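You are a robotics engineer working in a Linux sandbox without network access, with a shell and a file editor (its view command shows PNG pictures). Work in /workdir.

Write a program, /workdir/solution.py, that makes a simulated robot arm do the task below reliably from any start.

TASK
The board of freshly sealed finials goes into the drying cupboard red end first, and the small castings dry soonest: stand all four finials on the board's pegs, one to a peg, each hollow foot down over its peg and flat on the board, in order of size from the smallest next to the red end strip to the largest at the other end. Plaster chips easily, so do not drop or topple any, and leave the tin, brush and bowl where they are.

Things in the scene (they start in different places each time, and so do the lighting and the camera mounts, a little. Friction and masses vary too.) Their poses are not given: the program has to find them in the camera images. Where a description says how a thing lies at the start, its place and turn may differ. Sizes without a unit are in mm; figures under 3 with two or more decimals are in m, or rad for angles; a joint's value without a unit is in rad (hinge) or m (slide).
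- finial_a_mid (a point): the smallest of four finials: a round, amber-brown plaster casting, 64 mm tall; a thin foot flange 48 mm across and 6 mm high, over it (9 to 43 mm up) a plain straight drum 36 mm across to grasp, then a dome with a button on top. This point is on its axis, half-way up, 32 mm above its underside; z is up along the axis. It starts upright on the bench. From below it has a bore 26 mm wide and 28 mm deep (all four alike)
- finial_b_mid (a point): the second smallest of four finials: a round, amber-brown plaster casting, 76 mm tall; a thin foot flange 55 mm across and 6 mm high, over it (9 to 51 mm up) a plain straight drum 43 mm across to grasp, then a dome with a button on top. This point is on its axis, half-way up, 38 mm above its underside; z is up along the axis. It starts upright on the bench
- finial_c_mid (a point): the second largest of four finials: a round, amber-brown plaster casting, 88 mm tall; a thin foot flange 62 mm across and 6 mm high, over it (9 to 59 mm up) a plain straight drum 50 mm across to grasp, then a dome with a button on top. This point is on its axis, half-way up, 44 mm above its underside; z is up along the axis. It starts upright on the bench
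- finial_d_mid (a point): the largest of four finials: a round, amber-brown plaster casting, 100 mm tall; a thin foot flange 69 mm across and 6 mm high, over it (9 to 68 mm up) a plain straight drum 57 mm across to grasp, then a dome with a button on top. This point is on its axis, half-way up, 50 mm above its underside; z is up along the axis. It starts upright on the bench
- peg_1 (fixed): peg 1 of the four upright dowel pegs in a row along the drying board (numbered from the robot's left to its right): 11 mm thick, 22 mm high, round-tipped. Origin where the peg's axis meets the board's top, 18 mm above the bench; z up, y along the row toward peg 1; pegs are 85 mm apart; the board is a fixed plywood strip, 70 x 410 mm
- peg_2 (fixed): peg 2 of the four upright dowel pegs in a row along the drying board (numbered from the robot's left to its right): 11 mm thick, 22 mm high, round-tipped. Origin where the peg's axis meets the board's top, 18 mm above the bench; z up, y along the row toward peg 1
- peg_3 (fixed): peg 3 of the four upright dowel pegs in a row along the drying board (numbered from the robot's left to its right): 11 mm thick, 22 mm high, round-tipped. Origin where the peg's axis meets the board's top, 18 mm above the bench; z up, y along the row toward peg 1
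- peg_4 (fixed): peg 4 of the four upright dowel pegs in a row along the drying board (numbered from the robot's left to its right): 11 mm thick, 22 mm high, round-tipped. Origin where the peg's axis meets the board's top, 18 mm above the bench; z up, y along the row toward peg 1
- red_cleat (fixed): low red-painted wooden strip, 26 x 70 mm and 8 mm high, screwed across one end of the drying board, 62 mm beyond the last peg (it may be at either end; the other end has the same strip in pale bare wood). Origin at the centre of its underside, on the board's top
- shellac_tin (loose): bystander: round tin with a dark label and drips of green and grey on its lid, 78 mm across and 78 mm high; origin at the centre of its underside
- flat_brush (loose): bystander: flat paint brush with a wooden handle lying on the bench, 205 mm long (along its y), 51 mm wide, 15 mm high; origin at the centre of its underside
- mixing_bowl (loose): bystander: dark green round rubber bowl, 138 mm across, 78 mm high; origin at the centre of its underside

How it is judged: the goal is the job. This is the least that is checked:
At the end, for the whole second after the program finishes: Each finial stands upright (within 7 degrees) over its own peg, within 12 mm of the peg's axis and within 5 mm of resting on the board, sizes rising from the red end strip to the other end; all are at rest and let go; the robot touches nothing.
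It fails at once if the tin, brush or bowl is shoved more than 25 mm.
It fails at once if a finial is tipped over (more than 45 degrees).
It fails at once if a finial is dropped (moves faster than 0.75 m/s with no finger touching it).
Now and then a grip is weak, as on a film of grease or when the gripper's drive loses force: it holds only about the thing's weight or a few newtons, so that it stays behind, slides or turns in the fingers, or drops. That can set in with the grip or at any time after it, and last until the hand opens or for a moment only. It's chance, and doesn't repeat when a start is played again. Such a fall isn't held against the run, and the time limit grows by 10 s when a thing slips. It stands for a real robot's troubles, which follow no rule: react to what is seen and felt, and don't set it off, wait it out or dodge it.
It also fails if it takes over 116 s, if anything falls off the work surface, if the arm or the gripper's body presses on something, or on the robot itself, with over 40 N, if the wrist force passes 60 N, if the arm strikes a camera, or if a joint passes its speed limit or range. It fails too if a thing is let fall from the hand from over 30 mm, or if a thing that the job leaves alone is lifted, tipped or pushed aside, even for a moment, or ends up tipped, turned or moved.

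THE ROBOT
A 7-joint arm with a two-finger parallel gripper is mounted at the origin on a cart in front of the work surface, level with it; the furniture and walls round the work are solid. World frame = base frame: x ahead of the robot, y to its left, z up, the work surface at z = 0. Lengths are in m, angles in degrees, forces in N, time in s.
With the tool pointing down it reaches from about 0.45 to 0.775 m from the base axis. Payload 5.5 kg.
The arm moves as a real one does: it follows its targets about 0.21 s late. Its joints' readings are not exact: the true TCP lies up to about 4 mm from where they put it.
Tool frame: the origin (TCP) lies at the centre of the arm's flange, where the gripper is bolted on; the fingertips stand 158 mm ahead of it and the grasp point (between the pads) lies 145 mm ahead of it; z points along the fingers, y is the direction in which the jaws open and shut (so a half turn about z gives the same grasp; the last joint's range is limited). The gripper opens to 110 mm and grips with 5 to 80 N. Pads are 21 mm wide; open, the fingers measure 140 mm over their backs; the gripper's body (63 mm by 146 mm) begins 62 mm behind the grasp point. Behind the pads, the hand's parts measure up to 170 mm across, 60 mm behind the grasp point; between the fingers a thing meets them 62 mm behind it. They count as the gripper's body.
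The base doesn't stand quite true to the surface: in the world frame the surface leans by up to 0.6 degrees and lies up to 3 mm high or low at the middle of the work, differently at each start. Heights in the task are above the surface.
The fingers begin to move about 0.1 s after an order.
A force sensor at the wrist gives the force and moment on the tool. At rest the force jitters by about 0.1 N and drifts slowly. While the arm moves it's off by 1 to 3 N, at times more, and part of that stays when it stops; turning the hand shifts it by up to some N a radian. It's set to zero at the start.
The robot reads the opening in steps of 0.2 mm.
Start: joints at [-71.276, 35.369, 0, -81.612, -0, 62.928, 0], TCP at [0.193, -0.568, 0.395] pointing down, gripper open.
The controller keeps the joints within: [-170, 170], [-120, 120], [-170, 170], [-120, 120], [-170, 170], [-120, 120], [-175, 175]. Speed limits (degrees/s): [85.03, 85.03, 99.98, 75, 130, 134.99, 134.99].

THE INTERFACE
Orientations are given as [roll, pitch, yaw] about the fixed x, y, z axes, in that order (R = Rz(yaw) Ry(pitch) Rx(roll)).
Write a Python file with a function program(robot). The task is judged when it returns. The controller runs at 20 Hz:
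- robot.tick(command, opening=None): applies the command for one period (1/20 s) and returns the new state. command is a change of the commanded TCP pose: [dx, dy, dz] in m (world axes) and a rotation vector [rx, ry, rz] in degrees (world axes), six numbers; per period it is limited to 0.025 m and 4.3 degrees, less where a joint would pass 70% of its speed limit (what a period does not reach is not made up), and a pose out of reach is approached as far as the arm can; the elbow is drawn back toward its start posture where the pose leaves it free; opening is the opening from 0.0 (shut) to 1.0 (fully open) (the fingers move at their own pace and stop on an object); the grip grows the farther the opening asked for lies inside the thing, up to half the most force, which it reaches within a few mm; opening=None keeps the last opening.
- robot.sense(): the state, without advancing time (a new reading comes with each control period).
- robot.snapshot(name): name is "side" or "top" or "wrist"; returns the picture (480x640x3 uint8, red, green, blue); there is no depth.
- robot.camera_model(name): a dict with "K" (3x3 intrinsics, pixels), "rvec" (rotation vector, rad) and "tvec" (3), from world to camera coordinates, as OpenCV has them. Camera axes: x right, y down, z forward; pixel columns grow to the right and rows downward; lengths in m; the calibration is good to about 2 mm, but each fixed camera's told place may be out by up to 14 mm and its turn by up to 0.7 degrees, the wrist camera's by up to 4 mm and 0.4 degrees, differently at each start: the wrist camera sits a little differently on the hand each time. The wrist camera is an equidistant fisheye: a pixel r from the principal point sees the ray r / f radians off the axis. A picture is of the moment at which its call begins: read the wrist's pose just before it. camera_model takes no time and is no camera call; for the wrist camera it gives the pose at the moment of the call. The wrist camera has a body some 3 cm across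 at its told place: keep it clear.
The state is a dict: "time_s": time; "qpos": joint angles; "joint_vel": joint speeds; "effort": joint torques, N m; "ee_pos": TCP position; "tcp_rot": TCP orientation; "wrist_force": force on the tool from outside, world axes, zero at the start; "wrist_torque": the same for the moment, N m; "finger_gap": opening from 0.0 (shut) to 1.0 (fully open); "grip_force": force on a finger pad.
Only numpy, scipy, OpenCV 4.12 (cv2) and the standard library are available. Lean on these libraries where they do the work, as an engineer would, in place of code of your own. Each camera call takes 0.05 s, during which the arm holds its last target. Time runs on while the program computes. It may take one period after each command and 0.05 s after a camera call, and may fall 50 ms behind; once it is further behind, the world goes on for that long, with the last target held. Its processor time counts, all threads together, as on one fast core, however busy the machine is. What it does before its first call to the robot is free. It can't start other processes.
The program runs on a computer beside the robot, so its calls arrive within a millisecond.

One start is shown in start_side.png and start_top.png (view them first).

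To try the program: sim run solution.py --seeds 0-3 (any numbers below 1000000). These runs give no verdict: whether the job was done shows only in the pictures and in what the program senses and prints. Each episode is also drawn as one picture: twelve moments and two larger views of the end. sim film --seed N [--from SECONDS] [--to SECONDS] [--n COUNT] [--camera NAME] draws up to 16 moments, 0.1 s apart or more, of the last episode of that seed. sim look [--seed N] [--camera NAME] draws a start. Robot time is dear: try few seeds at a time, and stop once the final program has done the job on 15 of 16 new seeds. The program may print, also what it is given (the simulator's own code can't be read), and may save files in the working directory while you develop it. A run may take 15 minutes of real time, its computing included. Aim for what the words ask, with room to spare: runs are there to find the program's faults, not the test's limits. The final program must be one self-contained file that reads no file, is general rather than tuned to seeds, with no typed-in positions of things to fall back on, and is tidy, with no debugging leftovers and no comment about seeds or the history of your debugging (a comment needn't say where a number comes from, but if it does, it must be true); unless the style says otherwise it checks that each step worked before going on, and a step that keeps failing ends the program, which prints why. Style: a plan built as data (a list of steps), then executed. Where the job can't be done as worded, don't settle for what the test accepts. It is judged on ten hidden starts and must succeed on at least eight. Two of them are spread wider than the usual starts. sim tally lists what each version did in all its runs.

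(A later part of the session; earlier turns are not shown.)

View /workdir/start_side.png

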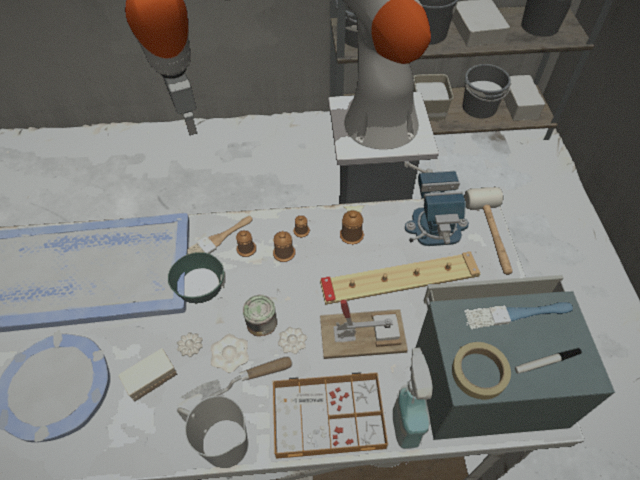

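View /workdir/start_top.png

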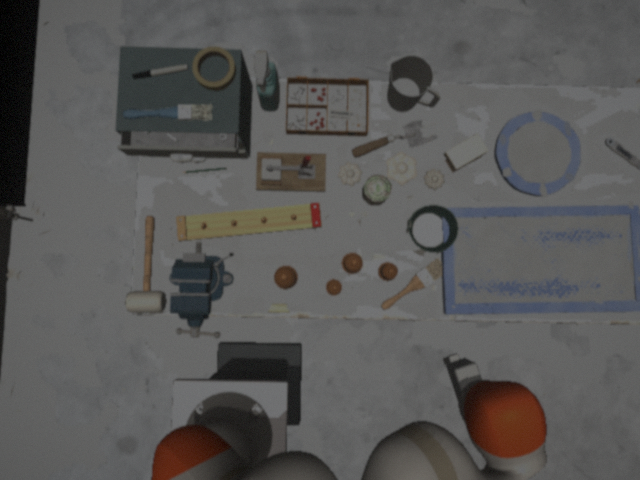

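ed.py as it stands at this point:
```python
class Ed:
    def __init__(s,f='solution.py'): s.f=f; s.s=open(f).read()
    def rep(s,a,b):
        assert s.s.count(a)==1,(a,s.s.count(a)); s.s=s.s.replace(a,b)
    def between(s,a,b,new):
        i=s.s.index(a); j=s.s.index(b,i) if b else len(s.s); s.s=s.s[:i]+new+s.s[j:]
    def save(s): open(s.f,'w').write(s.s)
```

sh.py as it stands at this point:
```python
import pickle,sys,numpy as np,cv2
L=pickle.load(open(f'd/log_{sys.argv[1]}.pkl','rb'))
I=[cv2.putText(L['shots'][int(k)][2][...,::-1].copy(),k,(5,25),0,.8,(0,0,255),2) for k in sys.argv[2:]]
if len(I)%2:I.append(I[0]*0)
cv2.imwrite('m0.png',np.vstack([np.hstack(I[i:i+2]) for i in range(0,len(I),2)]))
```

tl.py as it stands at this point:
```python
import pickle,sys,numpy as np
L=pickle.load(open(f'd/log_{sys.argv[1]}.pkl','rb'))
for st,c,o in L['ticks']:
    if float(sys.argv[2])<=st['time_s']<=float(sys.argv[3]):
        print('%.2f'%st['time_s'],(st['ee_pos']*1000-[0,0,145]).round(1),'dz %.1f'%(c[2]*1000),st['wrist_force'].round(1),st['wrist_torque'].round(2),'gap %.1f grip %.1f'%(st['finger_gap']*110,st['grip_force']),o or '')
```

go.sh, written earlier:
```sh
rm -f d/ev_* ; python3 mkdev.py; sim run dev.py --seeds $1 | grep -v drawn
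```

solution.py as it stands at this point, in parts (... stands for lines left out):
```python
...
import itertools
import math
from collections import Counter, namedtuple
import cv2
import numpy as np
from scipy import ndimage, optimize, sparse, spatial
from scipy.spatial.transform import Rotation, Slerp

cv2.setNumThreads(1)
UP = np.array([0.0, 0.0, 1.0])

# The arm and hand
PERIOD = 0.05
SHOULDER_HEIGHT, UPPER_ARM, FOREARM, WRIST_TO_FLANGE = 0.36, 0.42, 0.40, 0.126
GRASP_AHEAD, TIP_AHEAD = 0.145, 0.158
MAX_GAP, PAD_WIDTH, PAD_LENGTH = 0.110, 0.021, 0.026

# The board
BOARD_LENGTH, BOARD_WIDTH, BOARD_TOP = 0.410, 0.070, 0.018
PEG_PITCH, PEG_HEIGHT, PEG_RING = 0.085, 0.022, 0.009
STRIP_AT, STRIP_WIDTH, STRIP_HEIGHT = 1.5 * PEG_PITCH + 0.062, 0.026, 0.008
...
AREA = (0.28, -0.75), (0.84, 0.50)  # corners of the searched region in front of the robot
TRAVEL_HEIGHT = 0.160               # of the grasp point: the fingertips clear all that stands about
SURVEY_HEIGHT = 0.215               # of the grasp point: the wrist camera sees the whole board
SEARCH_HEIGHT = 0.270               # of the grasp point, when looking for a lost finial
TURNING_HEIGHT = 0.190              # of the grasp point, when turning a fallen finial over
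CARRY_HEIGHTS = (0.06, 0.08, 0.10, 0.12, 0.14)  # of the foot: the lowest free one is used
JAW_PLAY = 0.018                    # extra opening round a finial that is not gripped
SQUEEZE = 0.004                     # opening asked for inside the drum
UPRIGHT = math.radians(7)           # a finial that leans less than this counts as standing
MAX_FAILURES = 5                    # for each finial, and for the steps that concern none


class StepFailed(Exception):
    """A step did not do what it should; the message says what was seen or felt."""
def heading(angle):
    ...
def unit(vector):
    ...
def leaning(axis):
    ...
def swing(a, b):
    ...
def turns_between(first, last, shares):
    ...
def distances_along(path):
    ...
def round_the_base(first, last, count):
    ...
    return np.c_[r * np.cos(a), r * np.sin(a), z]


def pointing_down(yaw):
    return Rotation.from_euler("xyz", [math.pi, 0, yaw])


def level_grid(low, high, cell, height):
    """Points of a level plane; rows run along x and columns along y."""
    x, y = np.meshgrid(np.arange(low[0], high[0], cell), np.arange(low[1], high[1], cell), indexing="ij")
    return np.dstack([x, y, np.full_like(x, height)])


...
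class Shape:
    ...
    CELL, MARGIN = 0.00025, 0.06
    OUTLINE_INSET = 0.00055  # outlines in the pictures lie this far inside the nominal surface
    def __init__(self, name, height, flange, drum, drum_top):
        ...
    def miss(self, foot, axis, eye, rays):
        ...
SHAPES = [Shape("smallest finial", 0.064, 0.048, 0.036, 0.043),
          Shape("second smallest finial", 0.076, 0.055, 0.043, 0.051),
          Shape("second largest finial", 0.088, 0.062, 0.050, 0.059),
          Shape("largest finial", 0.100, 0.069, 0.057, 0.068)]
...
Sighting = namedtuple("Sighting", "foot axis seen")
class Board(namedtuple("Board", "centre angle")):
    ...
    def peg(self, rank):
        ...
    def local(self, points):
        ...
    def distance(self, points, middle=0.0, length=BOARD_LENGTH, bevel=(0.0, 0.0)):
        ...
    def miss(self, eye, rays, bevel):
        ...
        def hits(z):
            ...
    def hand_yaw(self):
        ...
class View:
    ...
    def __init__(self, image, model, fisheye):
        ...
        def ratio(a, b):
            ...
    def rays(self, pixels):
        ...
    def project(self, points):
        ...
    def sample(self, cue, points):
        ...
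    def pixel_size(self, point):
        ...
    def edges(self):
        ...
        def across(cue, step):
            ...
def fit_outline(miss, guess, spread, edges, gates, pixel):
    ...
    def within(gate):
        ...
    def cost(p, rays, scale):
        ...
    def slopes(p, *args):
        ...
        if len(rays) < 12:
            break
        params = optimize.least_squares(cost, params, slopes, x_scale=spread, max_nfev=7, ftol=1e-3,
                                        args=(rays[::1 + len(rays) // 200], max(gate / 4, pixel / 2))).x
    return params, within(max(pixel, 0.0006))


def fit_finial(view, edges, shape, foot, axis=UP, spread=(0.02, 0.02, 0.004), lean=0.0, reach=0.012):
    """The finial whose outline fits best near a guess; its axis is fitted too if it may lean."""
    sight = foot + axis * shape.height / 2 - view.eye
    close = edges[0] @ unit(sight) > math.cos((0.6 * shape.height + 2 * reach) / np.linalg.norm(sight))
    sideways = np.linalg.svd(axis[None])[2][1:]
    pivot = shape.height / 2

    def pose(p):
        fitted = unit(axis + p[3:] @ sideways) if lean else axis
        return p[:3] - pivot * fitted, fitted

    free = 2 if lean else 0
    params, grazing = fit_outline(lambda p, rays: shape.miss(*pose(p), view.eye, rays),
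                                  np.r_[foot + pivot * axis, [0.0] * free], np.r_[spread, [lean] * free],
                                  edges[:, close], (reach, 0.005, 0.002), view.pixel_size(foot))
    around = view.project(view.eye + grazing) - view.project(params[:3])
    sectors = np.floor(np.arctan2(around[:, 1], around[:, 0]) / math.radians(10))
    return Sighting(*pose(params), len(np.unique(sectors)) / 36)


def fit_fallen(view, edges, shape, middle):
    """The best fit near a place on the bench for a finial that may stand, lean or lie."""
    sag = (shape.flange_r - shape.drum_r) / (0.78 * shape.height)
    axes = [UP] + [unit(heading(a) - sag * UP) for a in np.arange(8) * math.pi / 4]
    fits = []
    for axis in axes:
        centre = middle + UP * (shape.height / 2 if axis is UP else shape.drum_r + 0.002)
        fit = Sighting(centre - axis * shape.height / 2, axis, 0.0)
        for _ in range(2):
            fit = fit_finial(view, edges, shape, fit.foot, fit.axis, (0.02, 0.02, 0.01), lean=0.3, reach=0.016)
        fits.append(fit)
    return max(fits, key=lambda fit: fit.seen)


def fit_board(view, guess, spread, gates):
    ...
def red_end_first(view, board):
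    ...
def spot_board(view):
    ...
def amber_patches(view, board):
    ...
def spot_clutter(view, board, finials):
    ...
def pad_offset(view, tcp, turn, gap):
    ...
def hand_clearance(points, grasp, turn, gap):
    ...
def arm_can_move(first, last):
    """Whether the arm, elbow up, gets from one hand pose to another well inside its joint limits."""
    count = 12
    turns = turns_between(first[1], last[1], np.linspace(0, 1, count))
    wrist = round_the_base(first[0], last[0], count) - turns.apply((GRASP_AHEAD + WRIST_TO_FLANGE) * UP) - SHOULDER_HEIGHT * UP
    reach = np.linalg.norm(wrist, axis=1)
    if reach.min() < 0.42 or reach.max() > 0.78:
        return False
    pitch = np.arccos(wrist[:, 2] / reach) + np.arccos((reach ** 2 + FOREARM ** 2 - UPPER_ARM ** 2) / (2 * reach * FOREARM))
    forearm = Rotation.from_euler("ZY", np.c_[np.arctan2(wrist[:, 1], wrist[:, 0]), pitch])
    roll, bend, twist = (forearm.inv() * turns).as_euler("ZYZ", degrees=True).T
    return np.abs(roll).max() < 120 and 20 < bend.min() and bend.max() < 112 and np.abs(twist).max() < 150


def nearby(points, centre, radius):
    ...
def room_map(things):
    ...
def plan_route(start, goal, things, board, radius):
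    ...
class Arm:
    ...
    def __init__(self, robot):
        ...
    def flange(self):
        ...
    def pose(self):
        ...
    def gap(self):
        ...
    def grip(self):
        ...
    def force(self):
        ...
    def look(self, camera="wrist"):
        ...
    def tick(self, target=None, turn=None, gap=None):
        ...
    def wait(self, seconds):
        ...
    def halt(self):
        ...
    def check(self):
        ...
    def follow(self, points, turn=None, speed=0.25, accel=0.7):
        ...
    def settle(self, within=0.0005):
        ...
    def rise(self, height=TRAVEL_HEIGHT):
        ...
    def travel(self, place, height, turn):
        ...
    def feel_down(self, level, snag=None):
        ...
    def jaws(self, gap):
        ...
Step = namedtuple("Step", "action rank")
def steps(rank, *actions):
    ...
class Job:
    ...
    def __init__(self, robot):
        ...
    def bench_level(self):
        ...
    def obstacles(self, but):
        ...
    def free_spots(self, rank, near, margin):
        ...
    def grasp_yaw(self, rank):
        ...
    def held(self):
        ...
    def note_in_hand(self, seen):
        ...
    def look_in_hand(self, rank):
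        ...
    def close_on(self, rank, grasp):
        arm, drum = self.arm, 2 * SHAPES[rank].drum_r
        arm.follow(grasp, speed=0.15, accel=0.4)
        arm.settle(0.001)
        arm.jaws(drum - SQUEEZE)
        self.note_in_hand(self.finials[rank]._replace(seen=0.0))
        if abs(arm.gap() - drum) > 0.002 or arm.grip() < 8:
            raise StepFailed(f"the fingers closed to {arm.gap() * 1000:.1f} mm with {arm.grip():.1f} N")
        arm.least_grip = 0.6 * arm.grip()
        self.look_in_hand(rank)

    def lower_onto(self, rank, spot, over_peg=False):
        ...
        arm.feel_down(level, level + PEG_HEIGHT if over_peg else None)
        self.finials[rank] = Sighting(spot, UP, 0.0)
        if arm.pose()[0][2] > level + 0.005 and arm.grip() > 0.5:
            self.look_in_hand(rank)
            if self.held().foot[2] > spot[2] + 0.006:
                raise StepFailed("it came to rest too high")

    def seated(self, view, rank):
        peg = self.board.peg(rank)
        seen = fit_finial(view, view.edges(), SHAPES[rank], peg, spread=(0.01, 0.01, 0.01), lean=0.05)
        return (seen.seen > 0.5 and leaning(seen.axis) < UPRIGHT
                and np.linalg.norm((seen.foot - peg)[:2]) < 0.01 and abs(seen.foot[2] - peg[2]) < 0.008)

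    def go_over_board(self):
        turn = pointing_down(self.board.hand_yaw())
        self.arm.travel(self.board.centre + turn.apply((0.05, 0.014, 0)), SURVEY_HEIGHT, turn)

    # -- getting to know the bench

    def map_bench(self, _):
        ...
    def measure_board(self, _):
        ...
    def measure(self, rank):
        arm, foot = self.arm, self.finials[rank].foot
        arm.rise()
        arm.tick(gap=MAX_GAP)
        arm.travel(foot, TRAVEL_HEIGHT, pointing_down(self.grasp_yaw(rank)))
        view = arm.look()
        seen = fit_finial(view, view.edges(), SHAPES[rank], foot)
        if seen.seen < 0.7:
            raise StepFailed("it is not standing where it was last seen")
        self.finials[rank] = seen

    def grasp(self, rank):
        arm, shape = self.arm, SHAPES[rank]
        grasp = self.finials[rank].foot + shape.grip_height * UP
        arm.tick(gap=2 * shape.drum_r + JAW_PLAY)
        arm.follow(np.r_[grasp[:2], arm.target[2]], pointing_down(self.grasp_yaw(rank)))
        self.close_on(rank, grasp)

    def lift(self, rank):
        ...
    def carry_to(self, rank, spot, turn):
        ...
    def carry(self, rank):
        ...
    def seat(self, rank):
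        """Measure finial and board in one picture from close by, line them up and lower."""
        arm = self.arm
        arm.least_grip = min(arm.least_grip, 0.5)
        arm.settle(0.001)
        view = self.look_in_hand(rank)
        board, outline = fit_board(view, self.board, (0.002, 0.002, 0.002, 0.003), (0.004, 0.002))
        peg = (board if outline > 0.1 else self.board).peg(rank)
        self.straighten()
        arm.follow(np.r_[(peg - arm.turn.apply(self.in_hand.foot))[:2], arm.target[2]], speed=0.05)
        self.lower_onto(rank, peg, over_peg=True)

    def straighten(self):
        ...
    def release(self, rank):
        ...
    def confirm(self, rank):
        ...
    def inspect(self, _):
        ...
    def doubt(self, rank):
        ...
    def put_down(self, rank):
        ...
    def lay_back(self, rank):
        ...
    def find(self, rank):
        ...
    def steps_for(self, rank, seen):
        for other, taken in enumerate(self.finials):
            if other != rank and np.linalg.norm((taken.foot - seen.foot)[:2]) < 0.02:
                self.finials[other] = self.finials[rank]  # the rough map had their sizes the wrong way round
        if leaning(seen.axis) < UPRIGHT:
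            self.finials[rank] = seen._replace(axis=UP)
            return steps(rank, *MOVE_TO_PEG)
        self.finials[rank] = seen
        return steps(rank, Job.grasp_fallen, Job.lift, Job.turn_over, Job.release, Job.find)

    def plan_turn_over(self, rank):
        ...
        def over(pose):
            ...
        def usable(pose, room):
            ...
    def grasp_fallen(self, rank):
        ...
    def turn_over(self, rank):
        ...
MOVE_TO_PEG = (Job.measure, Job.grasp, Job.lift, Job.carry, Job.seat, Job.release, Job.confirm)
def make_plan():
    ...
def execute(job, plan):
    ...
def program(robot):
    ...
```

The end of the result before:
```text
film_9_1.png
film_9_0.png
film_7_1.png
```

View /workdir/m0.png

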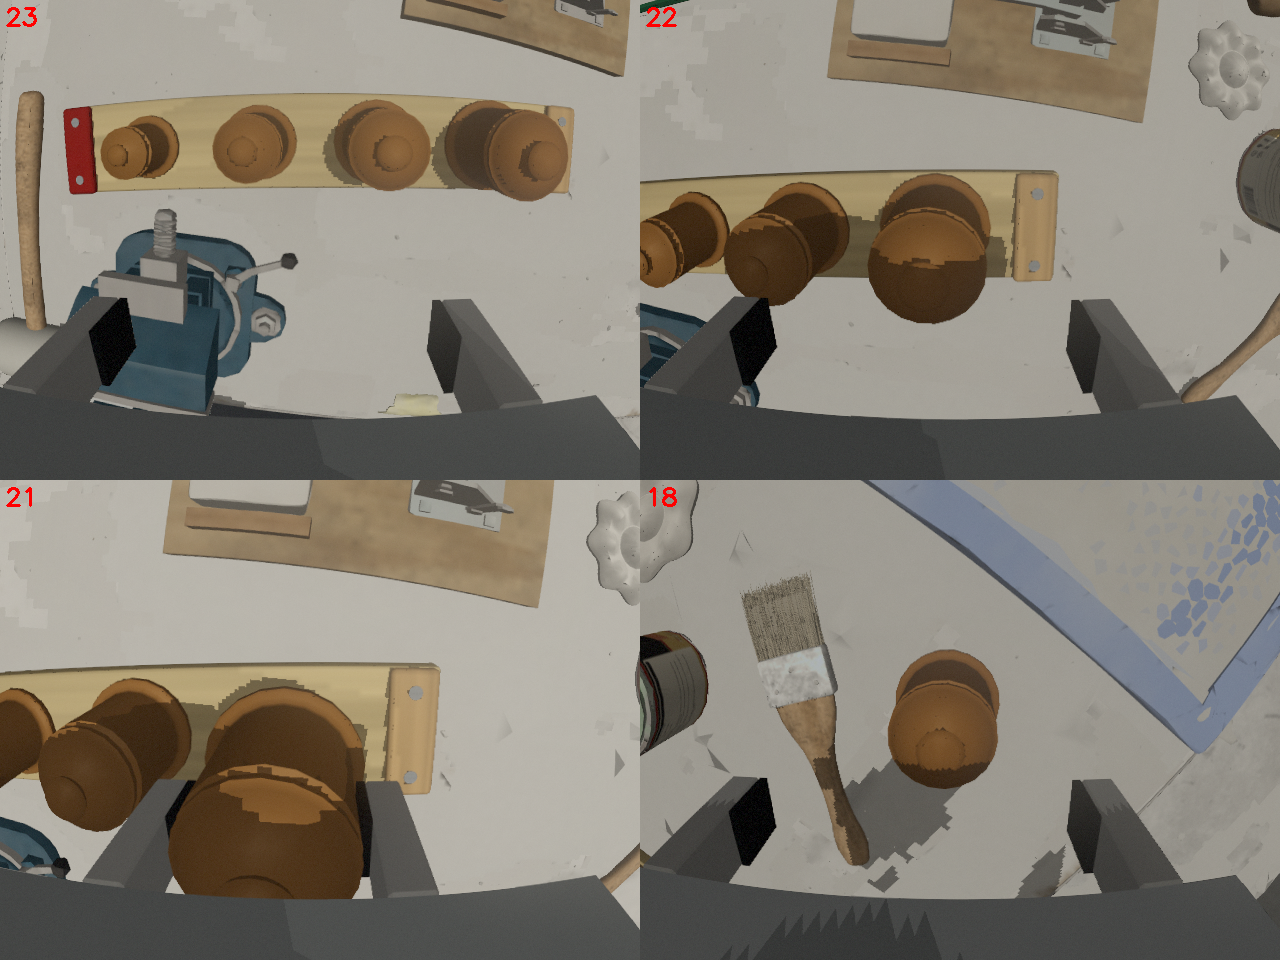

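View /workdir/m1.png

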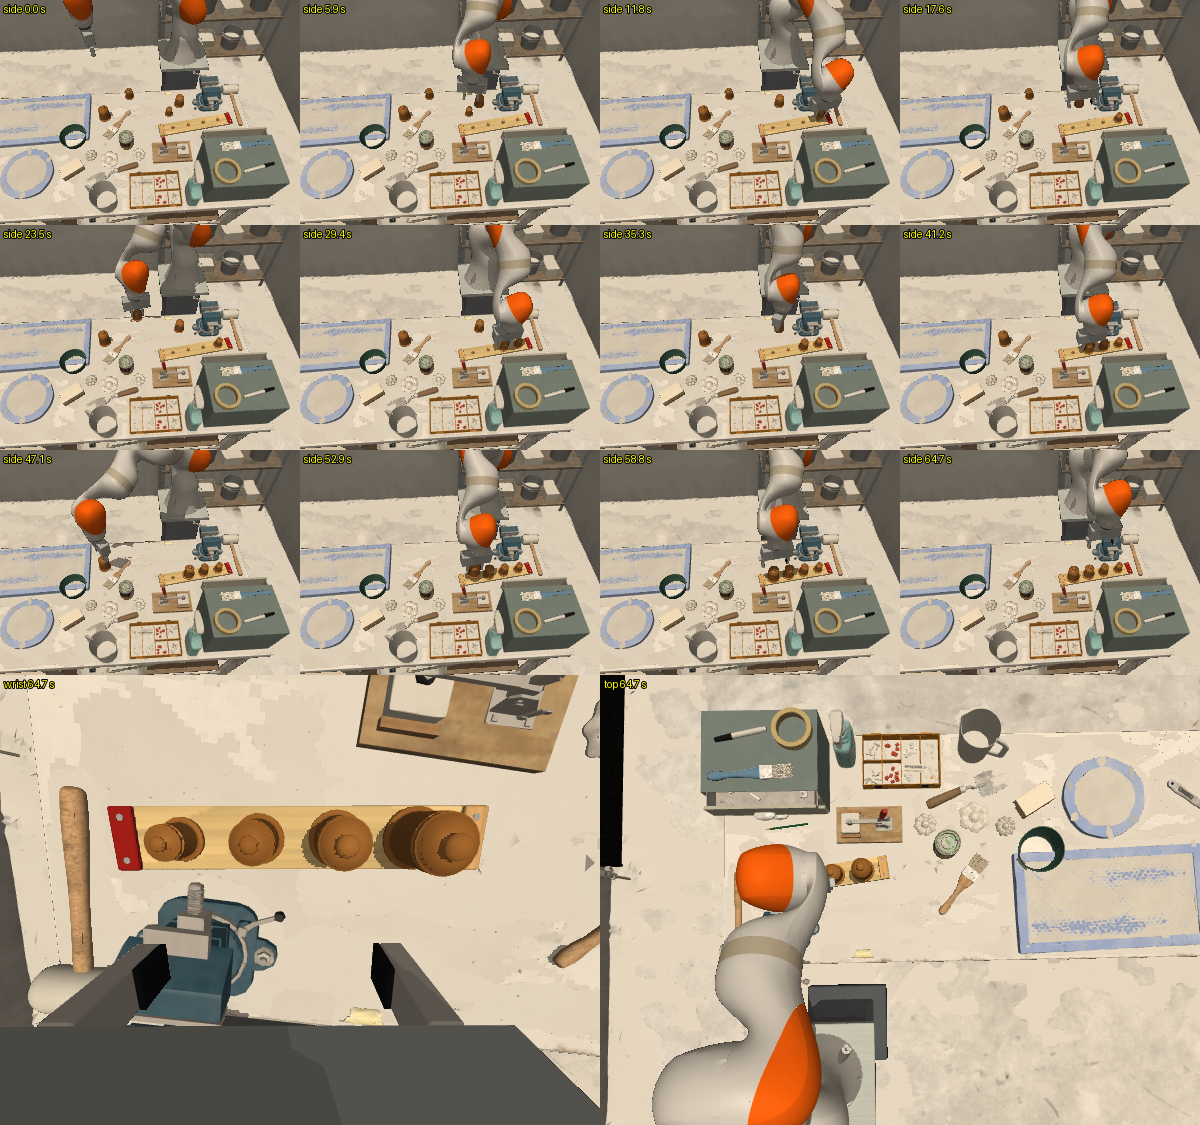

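```bash
cd /workdir; python3 - <<'E'
from ed import Ed
e=Ed()
e.between("    def seated","    def go_over_board",'''    def on_peg(self, rank, seen):
        off = seen.foot - self.board.peg(rank)
        return seen.seen > 0.55 and leaning(seen.axis) < UPRIGHT and np.linalg.norm(off[:2]) < 0.01 and abs(off[2]) < 0.008

    def seated(self, view, rank):
        edges, peg = view.edges(), self.board.peg(rank)
        fits = [fit_finial(view, edges, SHAPES[rank], peg, UP, (0.01, 0.01, 0.005), lean, reach)
                for lean, reach in ((0.0, 0.005), (0.0, 0.012), (0.05, 0.008))]
        return self.on_peg(rank, max(fits, key=lambda fit: fit.seen - leaning(fit.axis)))

''')
e.rep('''        if leaning(seen.axis) < UPRIGHT:
            self.finials[rank] = seen._replace(axis=UP)
            return steps(rank, *MOVE_TO_PEG)''','''        if leaning(seen.axis) < UPRIGHT:
            self.finials[rank] = seen._replace(axis=UP)
            return [] if self.on_peg(rank, seen) else steps(rank, *MOVE_TO_PEG)''')
e.rep("0.6 * arm.grip()","0.8 * arm.grip()")
e.rep("SQUEEZE = 0.004 ","SQUEEZE = 0.005 ")
e.save()
E
sh go.sh 2-7; for f in d/ev_*; do echo $f; grep -v "fit_finial" $f | grep -E "pad_off|board|put_down|find|inhand" | awk '!/inhand/ || !/grip 40.0/' ; done
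```

```text
seed 2: ran (56.48 s, 0.73 s of it while the program computed)
  peaks (forces smoothed over 0.04 s; joint_speed as a share of its limit): {'wrist_N': 11.65, 'joint_speed': 0.48}
  printed:
    All four finials are seen standing on their pegs.
    log 2370
seed 3: ran (75.88 s, 1.77 s of it while the program computed)
  peaks (forces smoothed over 0.04 s; joint_speed as a share of its limit): {'wrist_N': 15.23, 'joint_speed': 0.57}
  printed:
    smallest finial: step 'lift' failed: the grip fell to 11.1 N
    second smallest finial: step 'lift' failed: the grip fell to 12.3 N
    All four finials are seen standing on their pegs.
    log 7120
seed 4: ran (59.98 s, 0.73 s of it while the program computed)
  peaks (forces smoothed over 0.04 s; joint_speed as a share of its limit): {'wrist_N': 17.53, 'joint_speed': 0.5}
  printed:
    All four finials are seen standing on their pegs.
    log 5011
seed 5: ran (68.95 s, 1.25 s of it while the program computed)
  peaks (forces smoothed over 0.04 s; joint_speed as a share of its limit): {'wrist_N': 10.3, 'joint_speed': 0.49}
  printed:
    smallest finial: step 'carry' failed: the grip fell to 30.0 N
    All four finials are seen standing on their pegs.
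    log 4314
seed 6: ran (55.95 s, 0.75 s of it while the program computed)
  peaks (forces smoothed over 0.04 s; joint_speed as a share of its limit): {'wrist_N': 12.53, 'joint_speed': 0.53}
  printed:
    All four finials are seen standing on their pegs.
    log 2417
seed 7: ran (59.55 s, 0.65 s of it while the program computed)
  peaks (forces smoothed over 0.04 s; joint_speed as a share of its limit): {'wrist_N': 12.04, 'joint_speed': 0.6}
  printed:
    All four finials are seen standing on their pegs.
    log 3591
6 run
d/ev_2370.txt
  0.16 measure_board (None,) [192.6, -568.2, 250.0] yaw 109 peg 
  3.21     pad_offset #1 [2.1, -0.9, -0.6]
  3.26     fit_board #2 ([616.4, -129.2, 19.0], 'd', [-7.6, -3.2, 1.0], 262.7, np.float64(1.05))
 11.46     fit_board #6 ([616.1, -128.2, 18.9], 'd', [-0.4, 1.0, -0.1], 262.7, np.float64(0.58))
 22.96     fit_board #11 ([616.1, -128.7, 18.4], 'd', [-0.3, 0.5, -0.5], 262.7, np.float64(0.6))
 35.22     fit_board #16 ([615.9, -129.0, 17.8], 'd', [-0.5, 0.2, -1.2], 262.7, np.float64(0.51))
 47.37     fit_board #21 ([616.3, -129.4, 19.2], 'd', [-0.1, -0.2, 0.2], 262.7, np.float64(0.36))
d/ev_2417.txt
  0.20 measure_board (None,) [192.6, -568.2, 250.0] yaw 109 peg 
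  3.10     pad_offset #1 [-0.3, -1.5, -3.9]
  3.15     fit_board #2 ([618.0, -171.9, 20.6], 'd', [2.0, 2.1, 2.6], 267.8, np.float64(1.07))
  9.65     fit_board #6 ([618.5, -171.7, 19.8], 'd', [0.5, 0.3, -0.8], 267.8, np.float64(0.59))
 23.31     fit_board #11 ([618.1, -171.8, 20.0], 'd', [0.1, 0.1, -0.6], 267.8, np.float64(0.6))
 34.86     fit_board #16 ([617.5, -172.4, 19.6], 'd', [-0.5, -0.5, -1.0], 267.8, np.float64(0.53))
 46.72     fit_board #21 ([619.0, -171.1, 25.3], 'd', [1.0, 0.8, 4.8], 267.8, np.float64(0.37))
d/ev_3591.txt
  0.18 measure_board (None,) [192.6, -568.2, 250.0] yaw 109 peg 
  3.28     pad_offset #1 [-0.6, 0.9, -1.8]
  3.33     fit_board #2 ([620.7, -123.6, 21.1], 'd', [-3.3, -5.6, 3.1], 265.4, np.float64(1.03))
 10.98     fit_board #6 ([621.5, -123.6, 21.2], 'd', [0.8, 0.0, 0.0], 265.4, np.float64(0.6))
 23.78     fit_board #11 ([621.2, -123.6, 21.2], 'd', [0.5, -0.0, 0.1], 265.4, np.float64(0.6))
 37.73     fit_board #16 ([620.5, -123.8, 20.9], 'd', [-0.2, -0.1, -0.3], 265.5, np.float64(0.52))
 50.18     fit_board #21 ([620.9, -123.7, 24.0], 'd', [0.2, -0.1, 2.9], 265.3, np.float64(0.36))
d/ev_4314.txt
  0.34 measure_board (None,) [192.6, -568.2, 250.0] yaw 109 peg 
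  3.49     pad_offset #1 [-3.3, -1.2, 0.6]
  3.54     fit_board #2 ([611.4, -86.5, 19.8], 'd', [3.4, -0.5, 1.8], 86.0, np.float64(1.01))
  8.09 put_down (0,) [455.0, -93.9, 41.5] yaw 145 peg 
  8.14     inhand [1.0, 0.2, 32.4] [-0.122, 0.051, -0.991] 0.5 gap 35.0 grip 30.0 z 41.5
 11.34 find (0,) [455.5, -94.0, 149.0] yaw 145 peg 
 20.19     fit_board #11 ([611.1, -87.5, 18.3], 'd', [-0.3, -1.1, -1.5], 86.1, np.float64(0.53))
 32.89     fit_board #16 ([610.9, -86.6, 18.0], 'd', [-0.4, -0.2, -1.7], 86.1, np.float64(0.55))
 45.49     fit_board #21 ([611.4, -87.2, 19.9], 'd', [0.0, -0.7, 0.1], 86.1, np.float64(0.52))
 60.29     fit_board #26 ([611.5, -86.4, 20.0], 'd', [0.1, 0.1, 0.3], 86.1, np.float64(0.38))
d/ev_5011.txt
  0.18 measure_board (None,) [192.6, -568.3, 250.0] yaw 109 peg 
  3.58     pad_offset #1 [-1.2, -0.3, 2.1]
  3.63     fit_board #2 ([592.0, -13.1, 20.6], 'd', [8.0, -7.1, 2.6], 82.8, np.float64(0.94))
 10.93     fit_board #6 ([591.1, -14.1, 20.4], 'd', [-0.9, -1.0, -0.2], 82.9, np.float64(0.47))
 22.33     fit_board #11 ([591.4, -13.7, 20.1], 'd', [-0.6, -0.6, -0.5], 82.9, np.float64(0.49))
 35.62     fit_board #16 ([591.8, -13.6, 20.2], 'd', [-0.1, -0.5, -0.4], 82.8, np.float64(0.45))
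 51.58     fit_board #21 ([592.5, -13.1, 20.4], 'd', [0.6, 0.0, -0.2], 82.8, np.float64(0.36))
d/ev_7120.txt
  0.15 measure_board (None,) [192.6, -568.2, 250.0] yaw 109 peg 
  3.15     pad_offset #1 [-0.9, -0.3, -2.7]
  3.20     fit_board #2 ([606.3, -118.3, 17.0], 'd', [6.3, 7.7, -1.0], 91.3, np.float64(1.01))
  7.80 put_down (0,) [366.0, -224.8, 28.0] yaw 155 peg 
  7.85     inhand [0.0, 0.0, 31.7] [-0.0, -0.0, -1.0] 0.5 gap 35.7 grip 11.1 z 28.0
  9.40 find (0,) [366.3, -225.0, 149.4] yaw 155 peg 
 19.19     fit_board #10 ([606.1, -120.0, 17.6], 'd', [-0.2, -1.7, 0.6], 91.4, np.float64(0.55))
 28.85 put_down (1,) [582.0, -423.0, 45.2] yaw 180 peg 
 28.90     inhand [-0.8, -0.0, 37.8] [0.0, -0.0, -1.0] 0.61 gap 42.5 grip 12.3 z 45.2
 33.70 find (1,) [582.2, -423.2, 149.6] yaw 180 peg 
 42.85     fit_board #19 ([606.1, -118.9, 16.6], 'd', [-0.2, -0.5, -0.4], 91.4, np.float64(0.57))
 54.15     fit_board #24 ([606.6, -118.9, 16.9], 'd', [0.3, -0.5, -0.1], 91.3, np.float64(0.52))
 67.30     fit_board #29 ([606.9, -118.2, 17.1], 'd', [0.6, 0.2, 0.1], 91.3, np.float64(0.38))
```

```bash
cd /workdir; sed -n 6,32p d/ev_4314.txt; python3 sh.py 4314 4 5 6 7; python3 - <<'E'
from ed import Ed
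e=Ed()
e.rep("(0.002, 0.002, 0.002, 0.003), (0.004","(0.002, 0.002, 0.0002, 0.003), (0.004")
e.rep('''def level_grid''','''def hand_over(place, yaw):
    """The hand pointing down, leant outward as far as a place very near the base requires."""
    short = max(NEAREST_WRIST - np.linalg.norm(place[:2]), 0.0)
    return Rotation.from_rotvec(unit(np.cross(UP, place)) * short / (GRASP_AHEAD + WRIST_TO_FLANGE)) * pointing_down(yaw)


def level_grid''')
e.rep("GRASP_AHEAD, TIP_AHEAD =","NEAREST_WRIST, FARTHEST_WRIST = 0.42, 0.78  # from the shoulder, with the elbow inside its range\nGRASP_AHEAD, TIP_AHEAD =")
e.rep("reach.min() < 0.42 or reach.max() > 0.78","reach.min() < NEAREST_WRIST or reach.max() > FARTHEST_WRIST")
e.rep("TRAVEL_HEIGHT, pointing_down(self.grasp_yaw(rank)))","TRAVEL_HEIGHT, hand_over(foot, self.grasp_yaw(rank)))")
e.rep("arm.target[2]], pointing_down(self.grasp_yaw(rank)))","arm.target[2]], hand_over(grasp, self.grasp_yaw(rank)))")
e.save()
E
cat > inject.py <<'E'
_carry=Job.carry_to; _done=[]
def _c(s,rank,spot,turn):
    if rank in (0,2) and rank not in _done:
        _done.append(rank); t=Arm.tick; n=[0]
        def tick(a,target=None,turn=None,gap=None):
            n[0]+=1
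            if np.linalg.norm((a.target-spot)[:2])<(0.13 if rank==0 else 0.045):
                gap=2*SHAPES[rank].drum_r+0.003; Arm.tick=t; _ev('INJECT')
            t(a,target,turn,gap)
        Arm.tick=tick
    return _carry(s,rank,spot,turn)
Job.carry_to=_c
E
sh go.sh 2; cat d/ev_* | tail -40
```

View /workdir/m0.png

```text
  4.99     fit_finial #3 ('smallest f', [455.0, -93.9, -0.1], [0.0, 0.0, 1.0], 1.0)
  4.99 grasp (0,) [456.2, -94.3, 160.2] yaw 145 peg 
  7.39     fit_finial #4 ('smallest f', [454.8, -93.4, -0.9], [0.0, 0.0, 1.0], 0.47)
  7.39     fit_finial #4 ('smallest f', [454.4, -93.4, 0.1], [0.136, -0.042, 0.99], 0.53)
  7.39     inhand [0.4, 0.3, 30.8] [0.0, -0.0, -1.0] 0.47 gap 35.0 grip 40.0 z 29.9
  7.39 lift (0,) [455.0, -93.9, 29.9] yaw 145 peg 
  7.94     fit_finial #5 ('smallest f', [454.6, -93.0, 4.9], [0.0, -0.0, 1.0], 0.39)
  7.94     fit_finial #5 ('smallest f', [454.6, -93.4, 8.6], [0.129, -0.028, 0.991], 0.56)
  7.94     inhand [0.6, 0.1, 30.6] [-0.122, 0.051, -0.991] 0.56 gap 35.0 grip 40.0 z 39.2
  7.94 carry (0,) [455.0, -93.9, 39.2] yaw 145 peg 
  8.09 put_down (0,) [455.0, -93.9, 41.5] yaw 145 peg 
  8.14     fit_finial #6 ('smallest f', [454.4, -93.1, 9.1], [0.129, -0.028, 0.991], 0.5)
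  8.14     fit_finial #6 ('smallest f', [454.7, -93.8, 12.9], [0.195, -0.052, 0.979], 0.5)
  8.14     inhand [1.0, 0.2, 32.4] [-0.122, 0.051, -0.991] 0.5 gap 35.0 grip 30.0 z 41.5
  9.84 release (0,) [455.2, -94.0, 35.5] yaw 145 peg [602.4, -213.6, 19.8]
 11.34 find (0,) [455.5, -94.0, 149.0] yaw 145 peg 
 12.79     fit_finial #7 ('smallest f', [602.4, -213.6, 19.8], [0.0, 0.0, 1.0], 0.0)
 12.79     fit_finial #7 ('smallest f', [615.7, -218.9, 20.5], [0.0, 0.0, 1.0], 0.08)
 12.79     fit_finial #7 ('smallest f', [613.8, -221.7, 21.8], [-0.005, 0.018, 1.0], 0.06)
 12.87     fit_finial #7 ('smallest f', [455.9, -95.5, -1.5], [-0.003, -0.006, 1.0], 1.0)
 12.87     fit_finial #7 ('smallest f', [455.8, -95.5, -1.9], [-0.004, -0.006, 1.0], 1.0)
 12.87     fit_finial #7 ('smallest f', [427.9, -95.4, 36.9], [0.961, -0.032, 0.276], 0.39)
 12.93     fit_finial #7 ('smallest f', [442.8, -94.2, 63.4], [0.685, -0.09, 0.723], 0.58)
 12.93     fit_finial #7 ('smallest f', [446.3, -109.6, 118.8], [0.594, 0.282, -0.754], 0.5)
 12.97     fit_finial #7 ('smallest f', [447.5, -110.5, 127.1], [0.587, 0.294, -0.754], 0.5)
 12.97     fit_finial #7 ('smallest f', [469.5, -136.1, 87.3], [0.081, 0.911, 0.405], 0.31)
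 13.03     fit_finial #7 ('smallest f', [474.0, -127.4, 91.1], [0.058, 0.628, 0.776], 0.47)
seed 2: stopped at 40.33 s: the arm or the gripper's body pressed on something with over 40 N (gripper body/arm wrist3 on drawer_cabinet_c0) (40.33 s, 1.52 s of it while the program computed)
  peaks (forces smoothed over 0.04 s; joint_speed as a share of its limit): {'wrist_N': 50.32, 'joint_speed': 0.58}
  printed:
    smallest finial: step 'carry' failed: the grip fell to 0.0 N
    log 2370
1 run
 18.62 turn_over (0,) [540.7, -114.8, 34.2] yaw 173 peg 
 21.62     fit_finial #10 ('smallest f', [651.4, 102.2, 189.2], [-0.385, 0.913, -0.136], 0.72)
 21.62     fit_finial #10 ('smallest f', [651.4, 102.2, 189.0], [-0.386, 0.913, -0.133], 0.72)
 21.62     inhand [-29.7, 0.0, 0.8] [0.991, -0.0, 0.136] 0.72 gap 35.0 grip 40.0 z 190.0
 24.82 release (0,) [639.9, 130.0, 26.9] yaw 113 peg [632.6, -2.8, 18.9]
 26.38 find (0,) [640.2, 130.0, 149.3] yaw 113 peg 
 28.27     fit_finial #11 ('smallest f', [632.1, -1.8, 26.7], [0.0, 0.0, 1.0], 0.14)
 28.27     fit_finial #11 ('smallest f', [627.8, -17.0, 20.0], [0.0, 0.0, 1.0], 0.22)
 28.27     fit_finial #11 ('smallest f', [623.0, -12.8, 25.9], [0.157, -0.027, 0.987], 0.31)
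 28.38     fit_finial #11 ('smallest f', [645.8, 111.0, 13.4], [-0.045, 0.517, 0.855], 0.61)
 28.38     fit_finial #11 ('smallest f', [648.9, 102.2, 13.8], [-0.227, 0.832, 0.507], 0.83)
 28.45     fit_finial #11 ('smallest f', [621.2, 124.4, 46.7], [0.719, -0.222, -0.659], 0.25)
 28.45     fit_finial #11 ('smallest f', [628.6, 134.3, 56.1], [0.578, -0.433, -0.691], 0.36)
 28.52     fit_finial #11 ('smallest f', [652.2, 100.1, 29.6], [-0.361, 0.929, -0.079], 1.0)
 28.52     fit_finial #11 ('smallest f', [651.8, 101.3, 27.6], [-0.377, 0.917, -0.128], 1.0)
 28.57     fit_finial #11 ('smallest f', [651.9, 101.3, 27.8], [-0.381, 0.915, -0.131], 1.0)
 28.57     fit_finial #11 ('smallest f', [651.8, 101.3, 27.5], [-0.379, 0.916, -0.131], 1.0)
 28.62     fit_finial #11 ('smallest f', [651.9, 101.3, 27.9], [-0.381, 0.915, -0.131], 1.0)
 28.68     fit_finial #11 ('smallest f', [651.9, 101.3, 27.8], [-0.38, 0.916, -0.131], 1.0)
 28.75     fit_finial #11 ('smallest f', [660.2, 116.1, 59.0], [-0.51, 0.486, -0.71], 0.58)
 28.75     fit_finial #11 ('smallest f', [654.5, 110.3, 55.6], [-0.395, 0.644, -0.655], 0.67)
 28.80     fit_finial #11 ('smallest f', [643.6, 146.1, 61.0], [0.148, -0.836, -0.529], 0.5)
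 28.80     fit_finial #11 ('smallest f', [639.8, 144.8, 61.8], [0.252, -0.806, -0.535], 0.47)
 28.87     fit_finial #11 ('smallest f', [633.6, 148.2, 27.4], [0.387, -0.9, 0.202], 0.64)
 28.87     fit_finial #11 ('smallest f', [633.7, 148.0, 27.9], [0.39, -0.897, 0.207], 0.67)
 28.93     fit_finial #11 ('smallest f', [634.1, 148.4, 31.4], [0.39, -0.907, 0.16], 0.69)
 28.93     fit_finial #11 ('smallest f', [633.5, 147.9, 26.8], [0.391, -0.892, 0.227], 0.67)
 28.93 grasp_fallen (0,) [651.4, 102.7, 269.8] yaw 180 peg 
 30.02     fit_finial #12 ('smallest f', [651.9, 101.7, 27.7], [-0.377, 0.917, -0.132], 1.0)
 35.12     fit_finial #13 ('smallest f', [651.0, 103.3, 25.7], [-0.377, 0.917, -0.132], 0.61)
 35.12     fit_finial #13 ('smallest f', [651.1, 104.1, 25.7], [-0.384, 0.915, -0.12], 0.67)
 35.12     inhand [20.3, 0.2, 19.2] [-0.794, 0.0, -0.608] 0.61 gap 35.0 grip 40.0 z 24.9
 35.12 lift (0,) [640.6, 129.2, 24.9] yaw 292 peg 
 35.67     fit_finial #14 ('smallest f', [651.0, 103.4, 34.9], [-0.377, 0.917, -0.132], 0.58)
 35.67     fit_finial #14 ('smallest f', [651.1, 103.8, 34.9], [-0.383, 0.915, -0.127], 0.64)
 35.67     inhand [20.1, 0.2, 19.2] [-0.794, 0.0, -0.608] 0.58 gap 35.0 grip 40.0 z 34.2
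 35.67 turn_over (0,) [640.6, 129.2, 34.2] yaw 292 peg 
 39.88     fit_finial #15 ('smallest f', [639.2, 131.6, 162.0], [-0.001, 0.002, 1.0], 0.64)
 39.88     fit_finial #15 ('smallest f', [639.3, 131.6, 162.1], [-0.004, -0.001, 1.0], 0.61)
 39.88     inhand [20.3, 0.1, 19.2] [-0.794, 0.0, -0.608] 0.64 gap 35.0 grip 40.0 z 189.9
```

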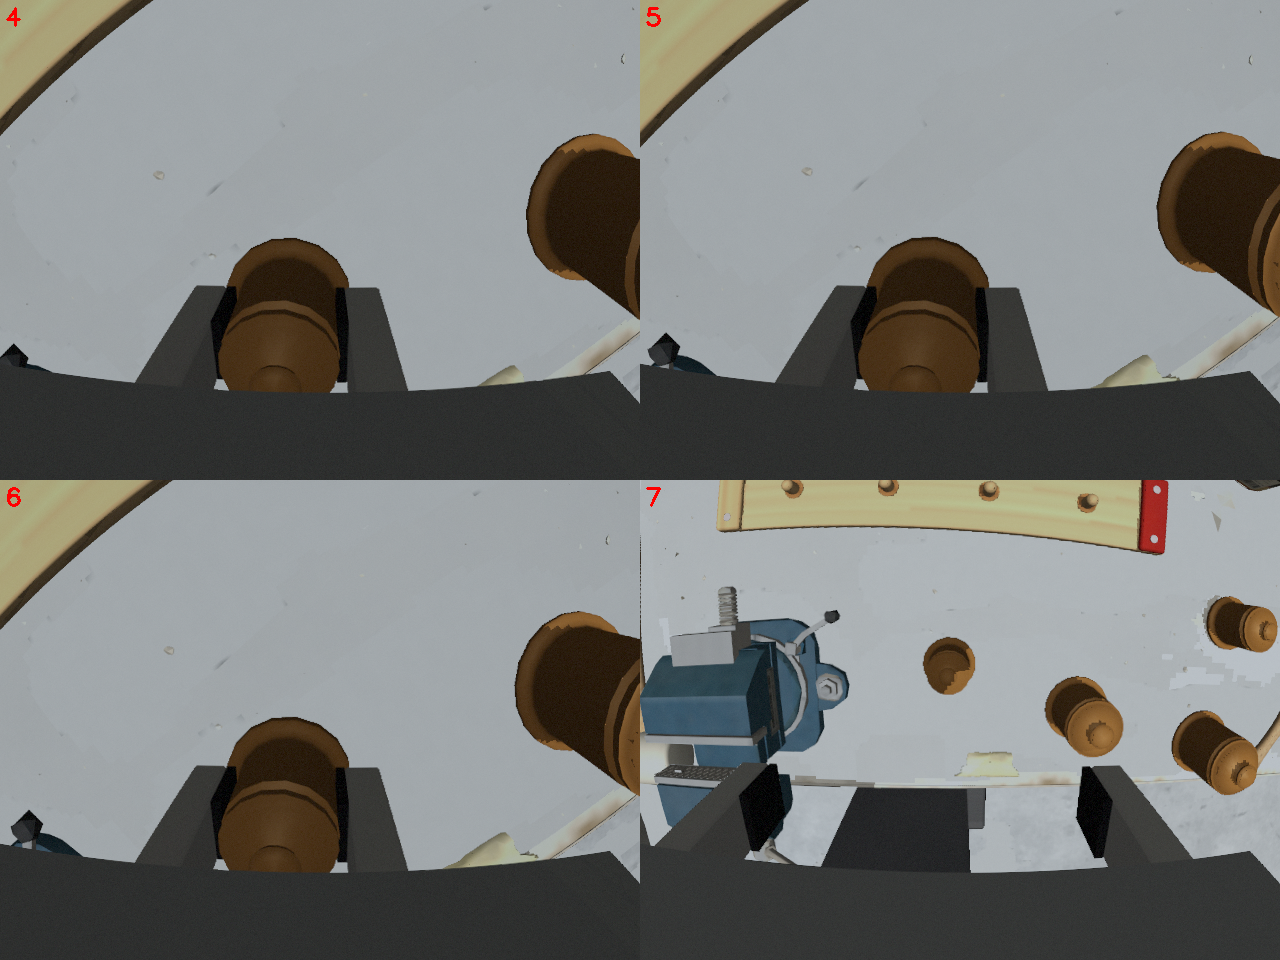

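```bash
cd /workdir; grep -v fit_fin d/ev_2370.txt | head -22; python3 tl.py 2370 9.3 10.6; sim film --seed 2 --from 9.4 --to 10.9 --n 16 --camera wrist; cp pics/$(ls -t pics | head -1) m1.png; sim film --seed 2 --from 14 --to 40.3 --n 16 --camera side;  cp pics/$(ls -t pics | head -1) m2.png
```

View /workdir/m1.png

View /workdir/m2.png

```text
  0.00 map_bench (None,) [192.6, -568.2, 250.0] yaw 109 peg 
  0.18 measure_board (None,) [192.6, -568.2, 250.0] yaw 109 peg 
  3.23     pad_offset #1 [2.1, -0.9, -0.6]
  3.28     fit_board #2 ([616.4, -129.3, 18.9], 'd', [-7.6, -3.3, 0.9], 262.7, np.float64(1.05))
  3.28 measure (0,) [575.7, -107.2, 215.1] yaw 174 peg 
  5.38 grasp (0,) [434.3, -154.9, 160.1] yaw 250 peg 
  7.83     inhand [0.0, 0.1, 31.2] [-0.0, 0.0, -1.0] 0.67 gap 35.0 grip 40.0 z 30.9
  7.83 lift (0,) [432.9, -158.7, 30.9] yaw 250 peg 
  8.38     inhand [-0.5, -0.0, 30.8] [-0.0, 0.0, -1.0] 0.67 gap 35.0 grip 40.0 z 40.2
  8.38 carry (0,) [432.9, -158.9, 40.2] yaw 250 peg 
 10.28 INJECT
 10.43 put_down (0,) [584.5, -125.5, 91.6] yaw 205 peg 
 10.73 release (0,) [602.6, -93.6, 91.7] yaw 197 peg [632.6, -2.8, 18.9]
 11.78 find (0,) [604.5, -90.7, 145.0] yaw 196 peg 
 13.66 grasp_fallen (0,) [603.1, -93.5, 269.7] yaw 180 peg 
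 18.07     inhand [-29.6, 0.1, 0.2] [0.991, -0.0, 0.136] 0.61 gap 35.0 grip 40.0 z 24.9
 18.07 lift (0,) [540.6, -114.9, 24.9] yaw 173 peg 
 18.62     inhand [-30.2, 0.0, -0.9] [0.991, -0.0, 0.136] 0.61 gap 35.0 grip 40.0 z 34.2
 18.62 turn_over (0,) [540.7, -114.8, 34.2] yaw 173 peg 
 21.62     inhand [-29.7, 0.0, 0.8] [0.991, -0.0, 0.136] 0.72 gap 35.0 grip 40.0 z 190.0
 24.82 release (0,) [639.9, 130.0, 26.9] yaw 113 peg [632.6, -2.8, 18.9]
 26.38 find (0,) [640.2, 130.0, 149.3] yaw 113 peg 
9.33 [ 435.4 -159.8   90.3] dz 0.0 [-3.2  3.  -0.6] [-0.    0.02 -0.01] gap 35.0 grip 40.0 
9.38 [ 437.5 -160.6   90.8] dz 0.0 [-3.9  3.1 -0.4] [-0.01  0.02 -0.02] gap 35.0 grip 40.0 
9.43 [ 440.4 -161.7   91.1] dz -0.0 [-3.   3.5 -0.3] [-0.    0.03 -0.01] gap 35.0 grip 40.0 
9.48 [ 444.1 -163.2   91.4] dz 0.0 [-3.8  3.3 -1. ] [0.01 0.04 0.  ] gap 35.0 grip 40.0 
9.53 [ 448.6 -164.9   91.4] dz 0.0 [-3.5  2.7 -1. ] [-0.01  0.04 -0.01] gap 35.0 grip 40.0 
9.58 [ 454.1 -166.9   91.5] dz 0.0 [-3.   3.  -1.4] [-0.01  0.02 -0.02] gap 35.0 grip 40.0 
9.63 [ 460.5 -169.2   91.5] dz 0.0 [-3.3  2.3 -1. ] [-0.01  0.04 -0.02] gap 35.0 grip 40.0 
9.68 [ 467.9 -171.5   91.6] dz 0.0 [-2.5  2.5 -1.2] [-0.02  0.03 -0.01] gap 35.0 grip 40.0 
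9.73 [ 476.  -174.    91.6] dz 0.0 [-2.6  2.2 -1.4] [-0.02  0.   -0.01] gap 35.0 grip 40.0 
9.78 [ 484.6 -176.4   91.6] dz 0.0 [-3.2  2.2 -1. ] [-0.06  0.   -0.02] gap 35.0 grip 40.0 
9.83 [ 493.6 -178.4   91.6] dz 0.0 [-2.   2.3 -1.4] [-0.07 -0.   -0.01] gap 35.0 grip 40.0 
9.88 [ 502.8 -179.8   91.6] dz -0.0 [-2.3  2.  -1.4] [-0.08 -0.02 -0.01] gap 35.0 grip 40.0 
9.93 [ 512.  -180.    91.6] dz 0.0 [-2.1  1.  -1. ] [-0.11 -0.02 -0.  ] gap 35.0 grip 40.0 
9.98 [ 521.3 -179.1   91.6] dz 0.0 [-1.9  1.5 -0.5] [-0.12 -0.04 -0.  ] gap 35.0 grip 40.0 
10.03 [ 530.1 -176.7   91.5] dz 0.0 [-1.8  2.4 -0.4] [-0.11 -0.04 -0.01] gap 35.0 grip 40.0 
10.08 [ 538.5 -172.9   91.6] dz 0.0 [-1.5  1.6 -0.7] [-0.1  -0.05  0.  ] gap 35.0 grip 40.0 
10.13 [ 546.4 -168.1   91.5] dz -0.0 [-1.1  1.3 -0.8] [-0.08 -0.05  0.  ] gap 35.0 grip 40.0 
10.18 [ 553.9 -162.4   91.6] dz 0.0 [-1.7  1.4 -1.1] [-0.07 -0.05  0.  ] gap 35.0 grip 40.0 
10.23 [ 560.8 -155.9   91.6] dz 0.0 [-1.7  1.5 -0.8] [-0.06 -0.04  0.01] gap 35.0 grip 40.0 
10.28 [ 567.3 -148.9   91.6] dz 0.0 [-0.9  2.1 -1. ] [-0.05 -0.05 -0.  ] gap 35.0 grip 40.0 
10.33 [ 573.4 -141.4   91.6] dz -0.0 [-0.7  2.3 -1.2] [-0.03 -0.03  0.  ] gap 35.0 grip 40.0 0.35454545454545455
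10.38 [ 579.1 -133.6   91.6] dz 0.0 [-1.3  2.9 -0.6] [-0.04 -0.04  0.  ] gap 35.0 grip 40.0 
10.43 [ 584.5 -125.5   91.6] dz -0.0 [-1.2  2.3  0.3] [-0.04 -0.03  0.01] gap 37.6 grip 0.0 
10.48 [ 589.6 -117.2   91.6] dz 0.0 [-1.2  2.6 -0.2] [-0.04 -0.03  0.01] gap 38.5 grip 0.0 
10.53 [ 594.3 -109.2   91.6] dz 0.0 [ 0.3  4.7 -0.5] [ 0.09 -0.1  -0.01] gap 38.8 grip 0.0 
10.58 [ 597.7 -102.8   91.6] dz 0.0 [ 0.6  4.6 -0.1] [ 0.11 -0.08 -0.01] gap 38.9 grip 0.0 
picture: /workdir/pics/part_0_2.png
picture: /workdir/pics/part_1_2.png
```

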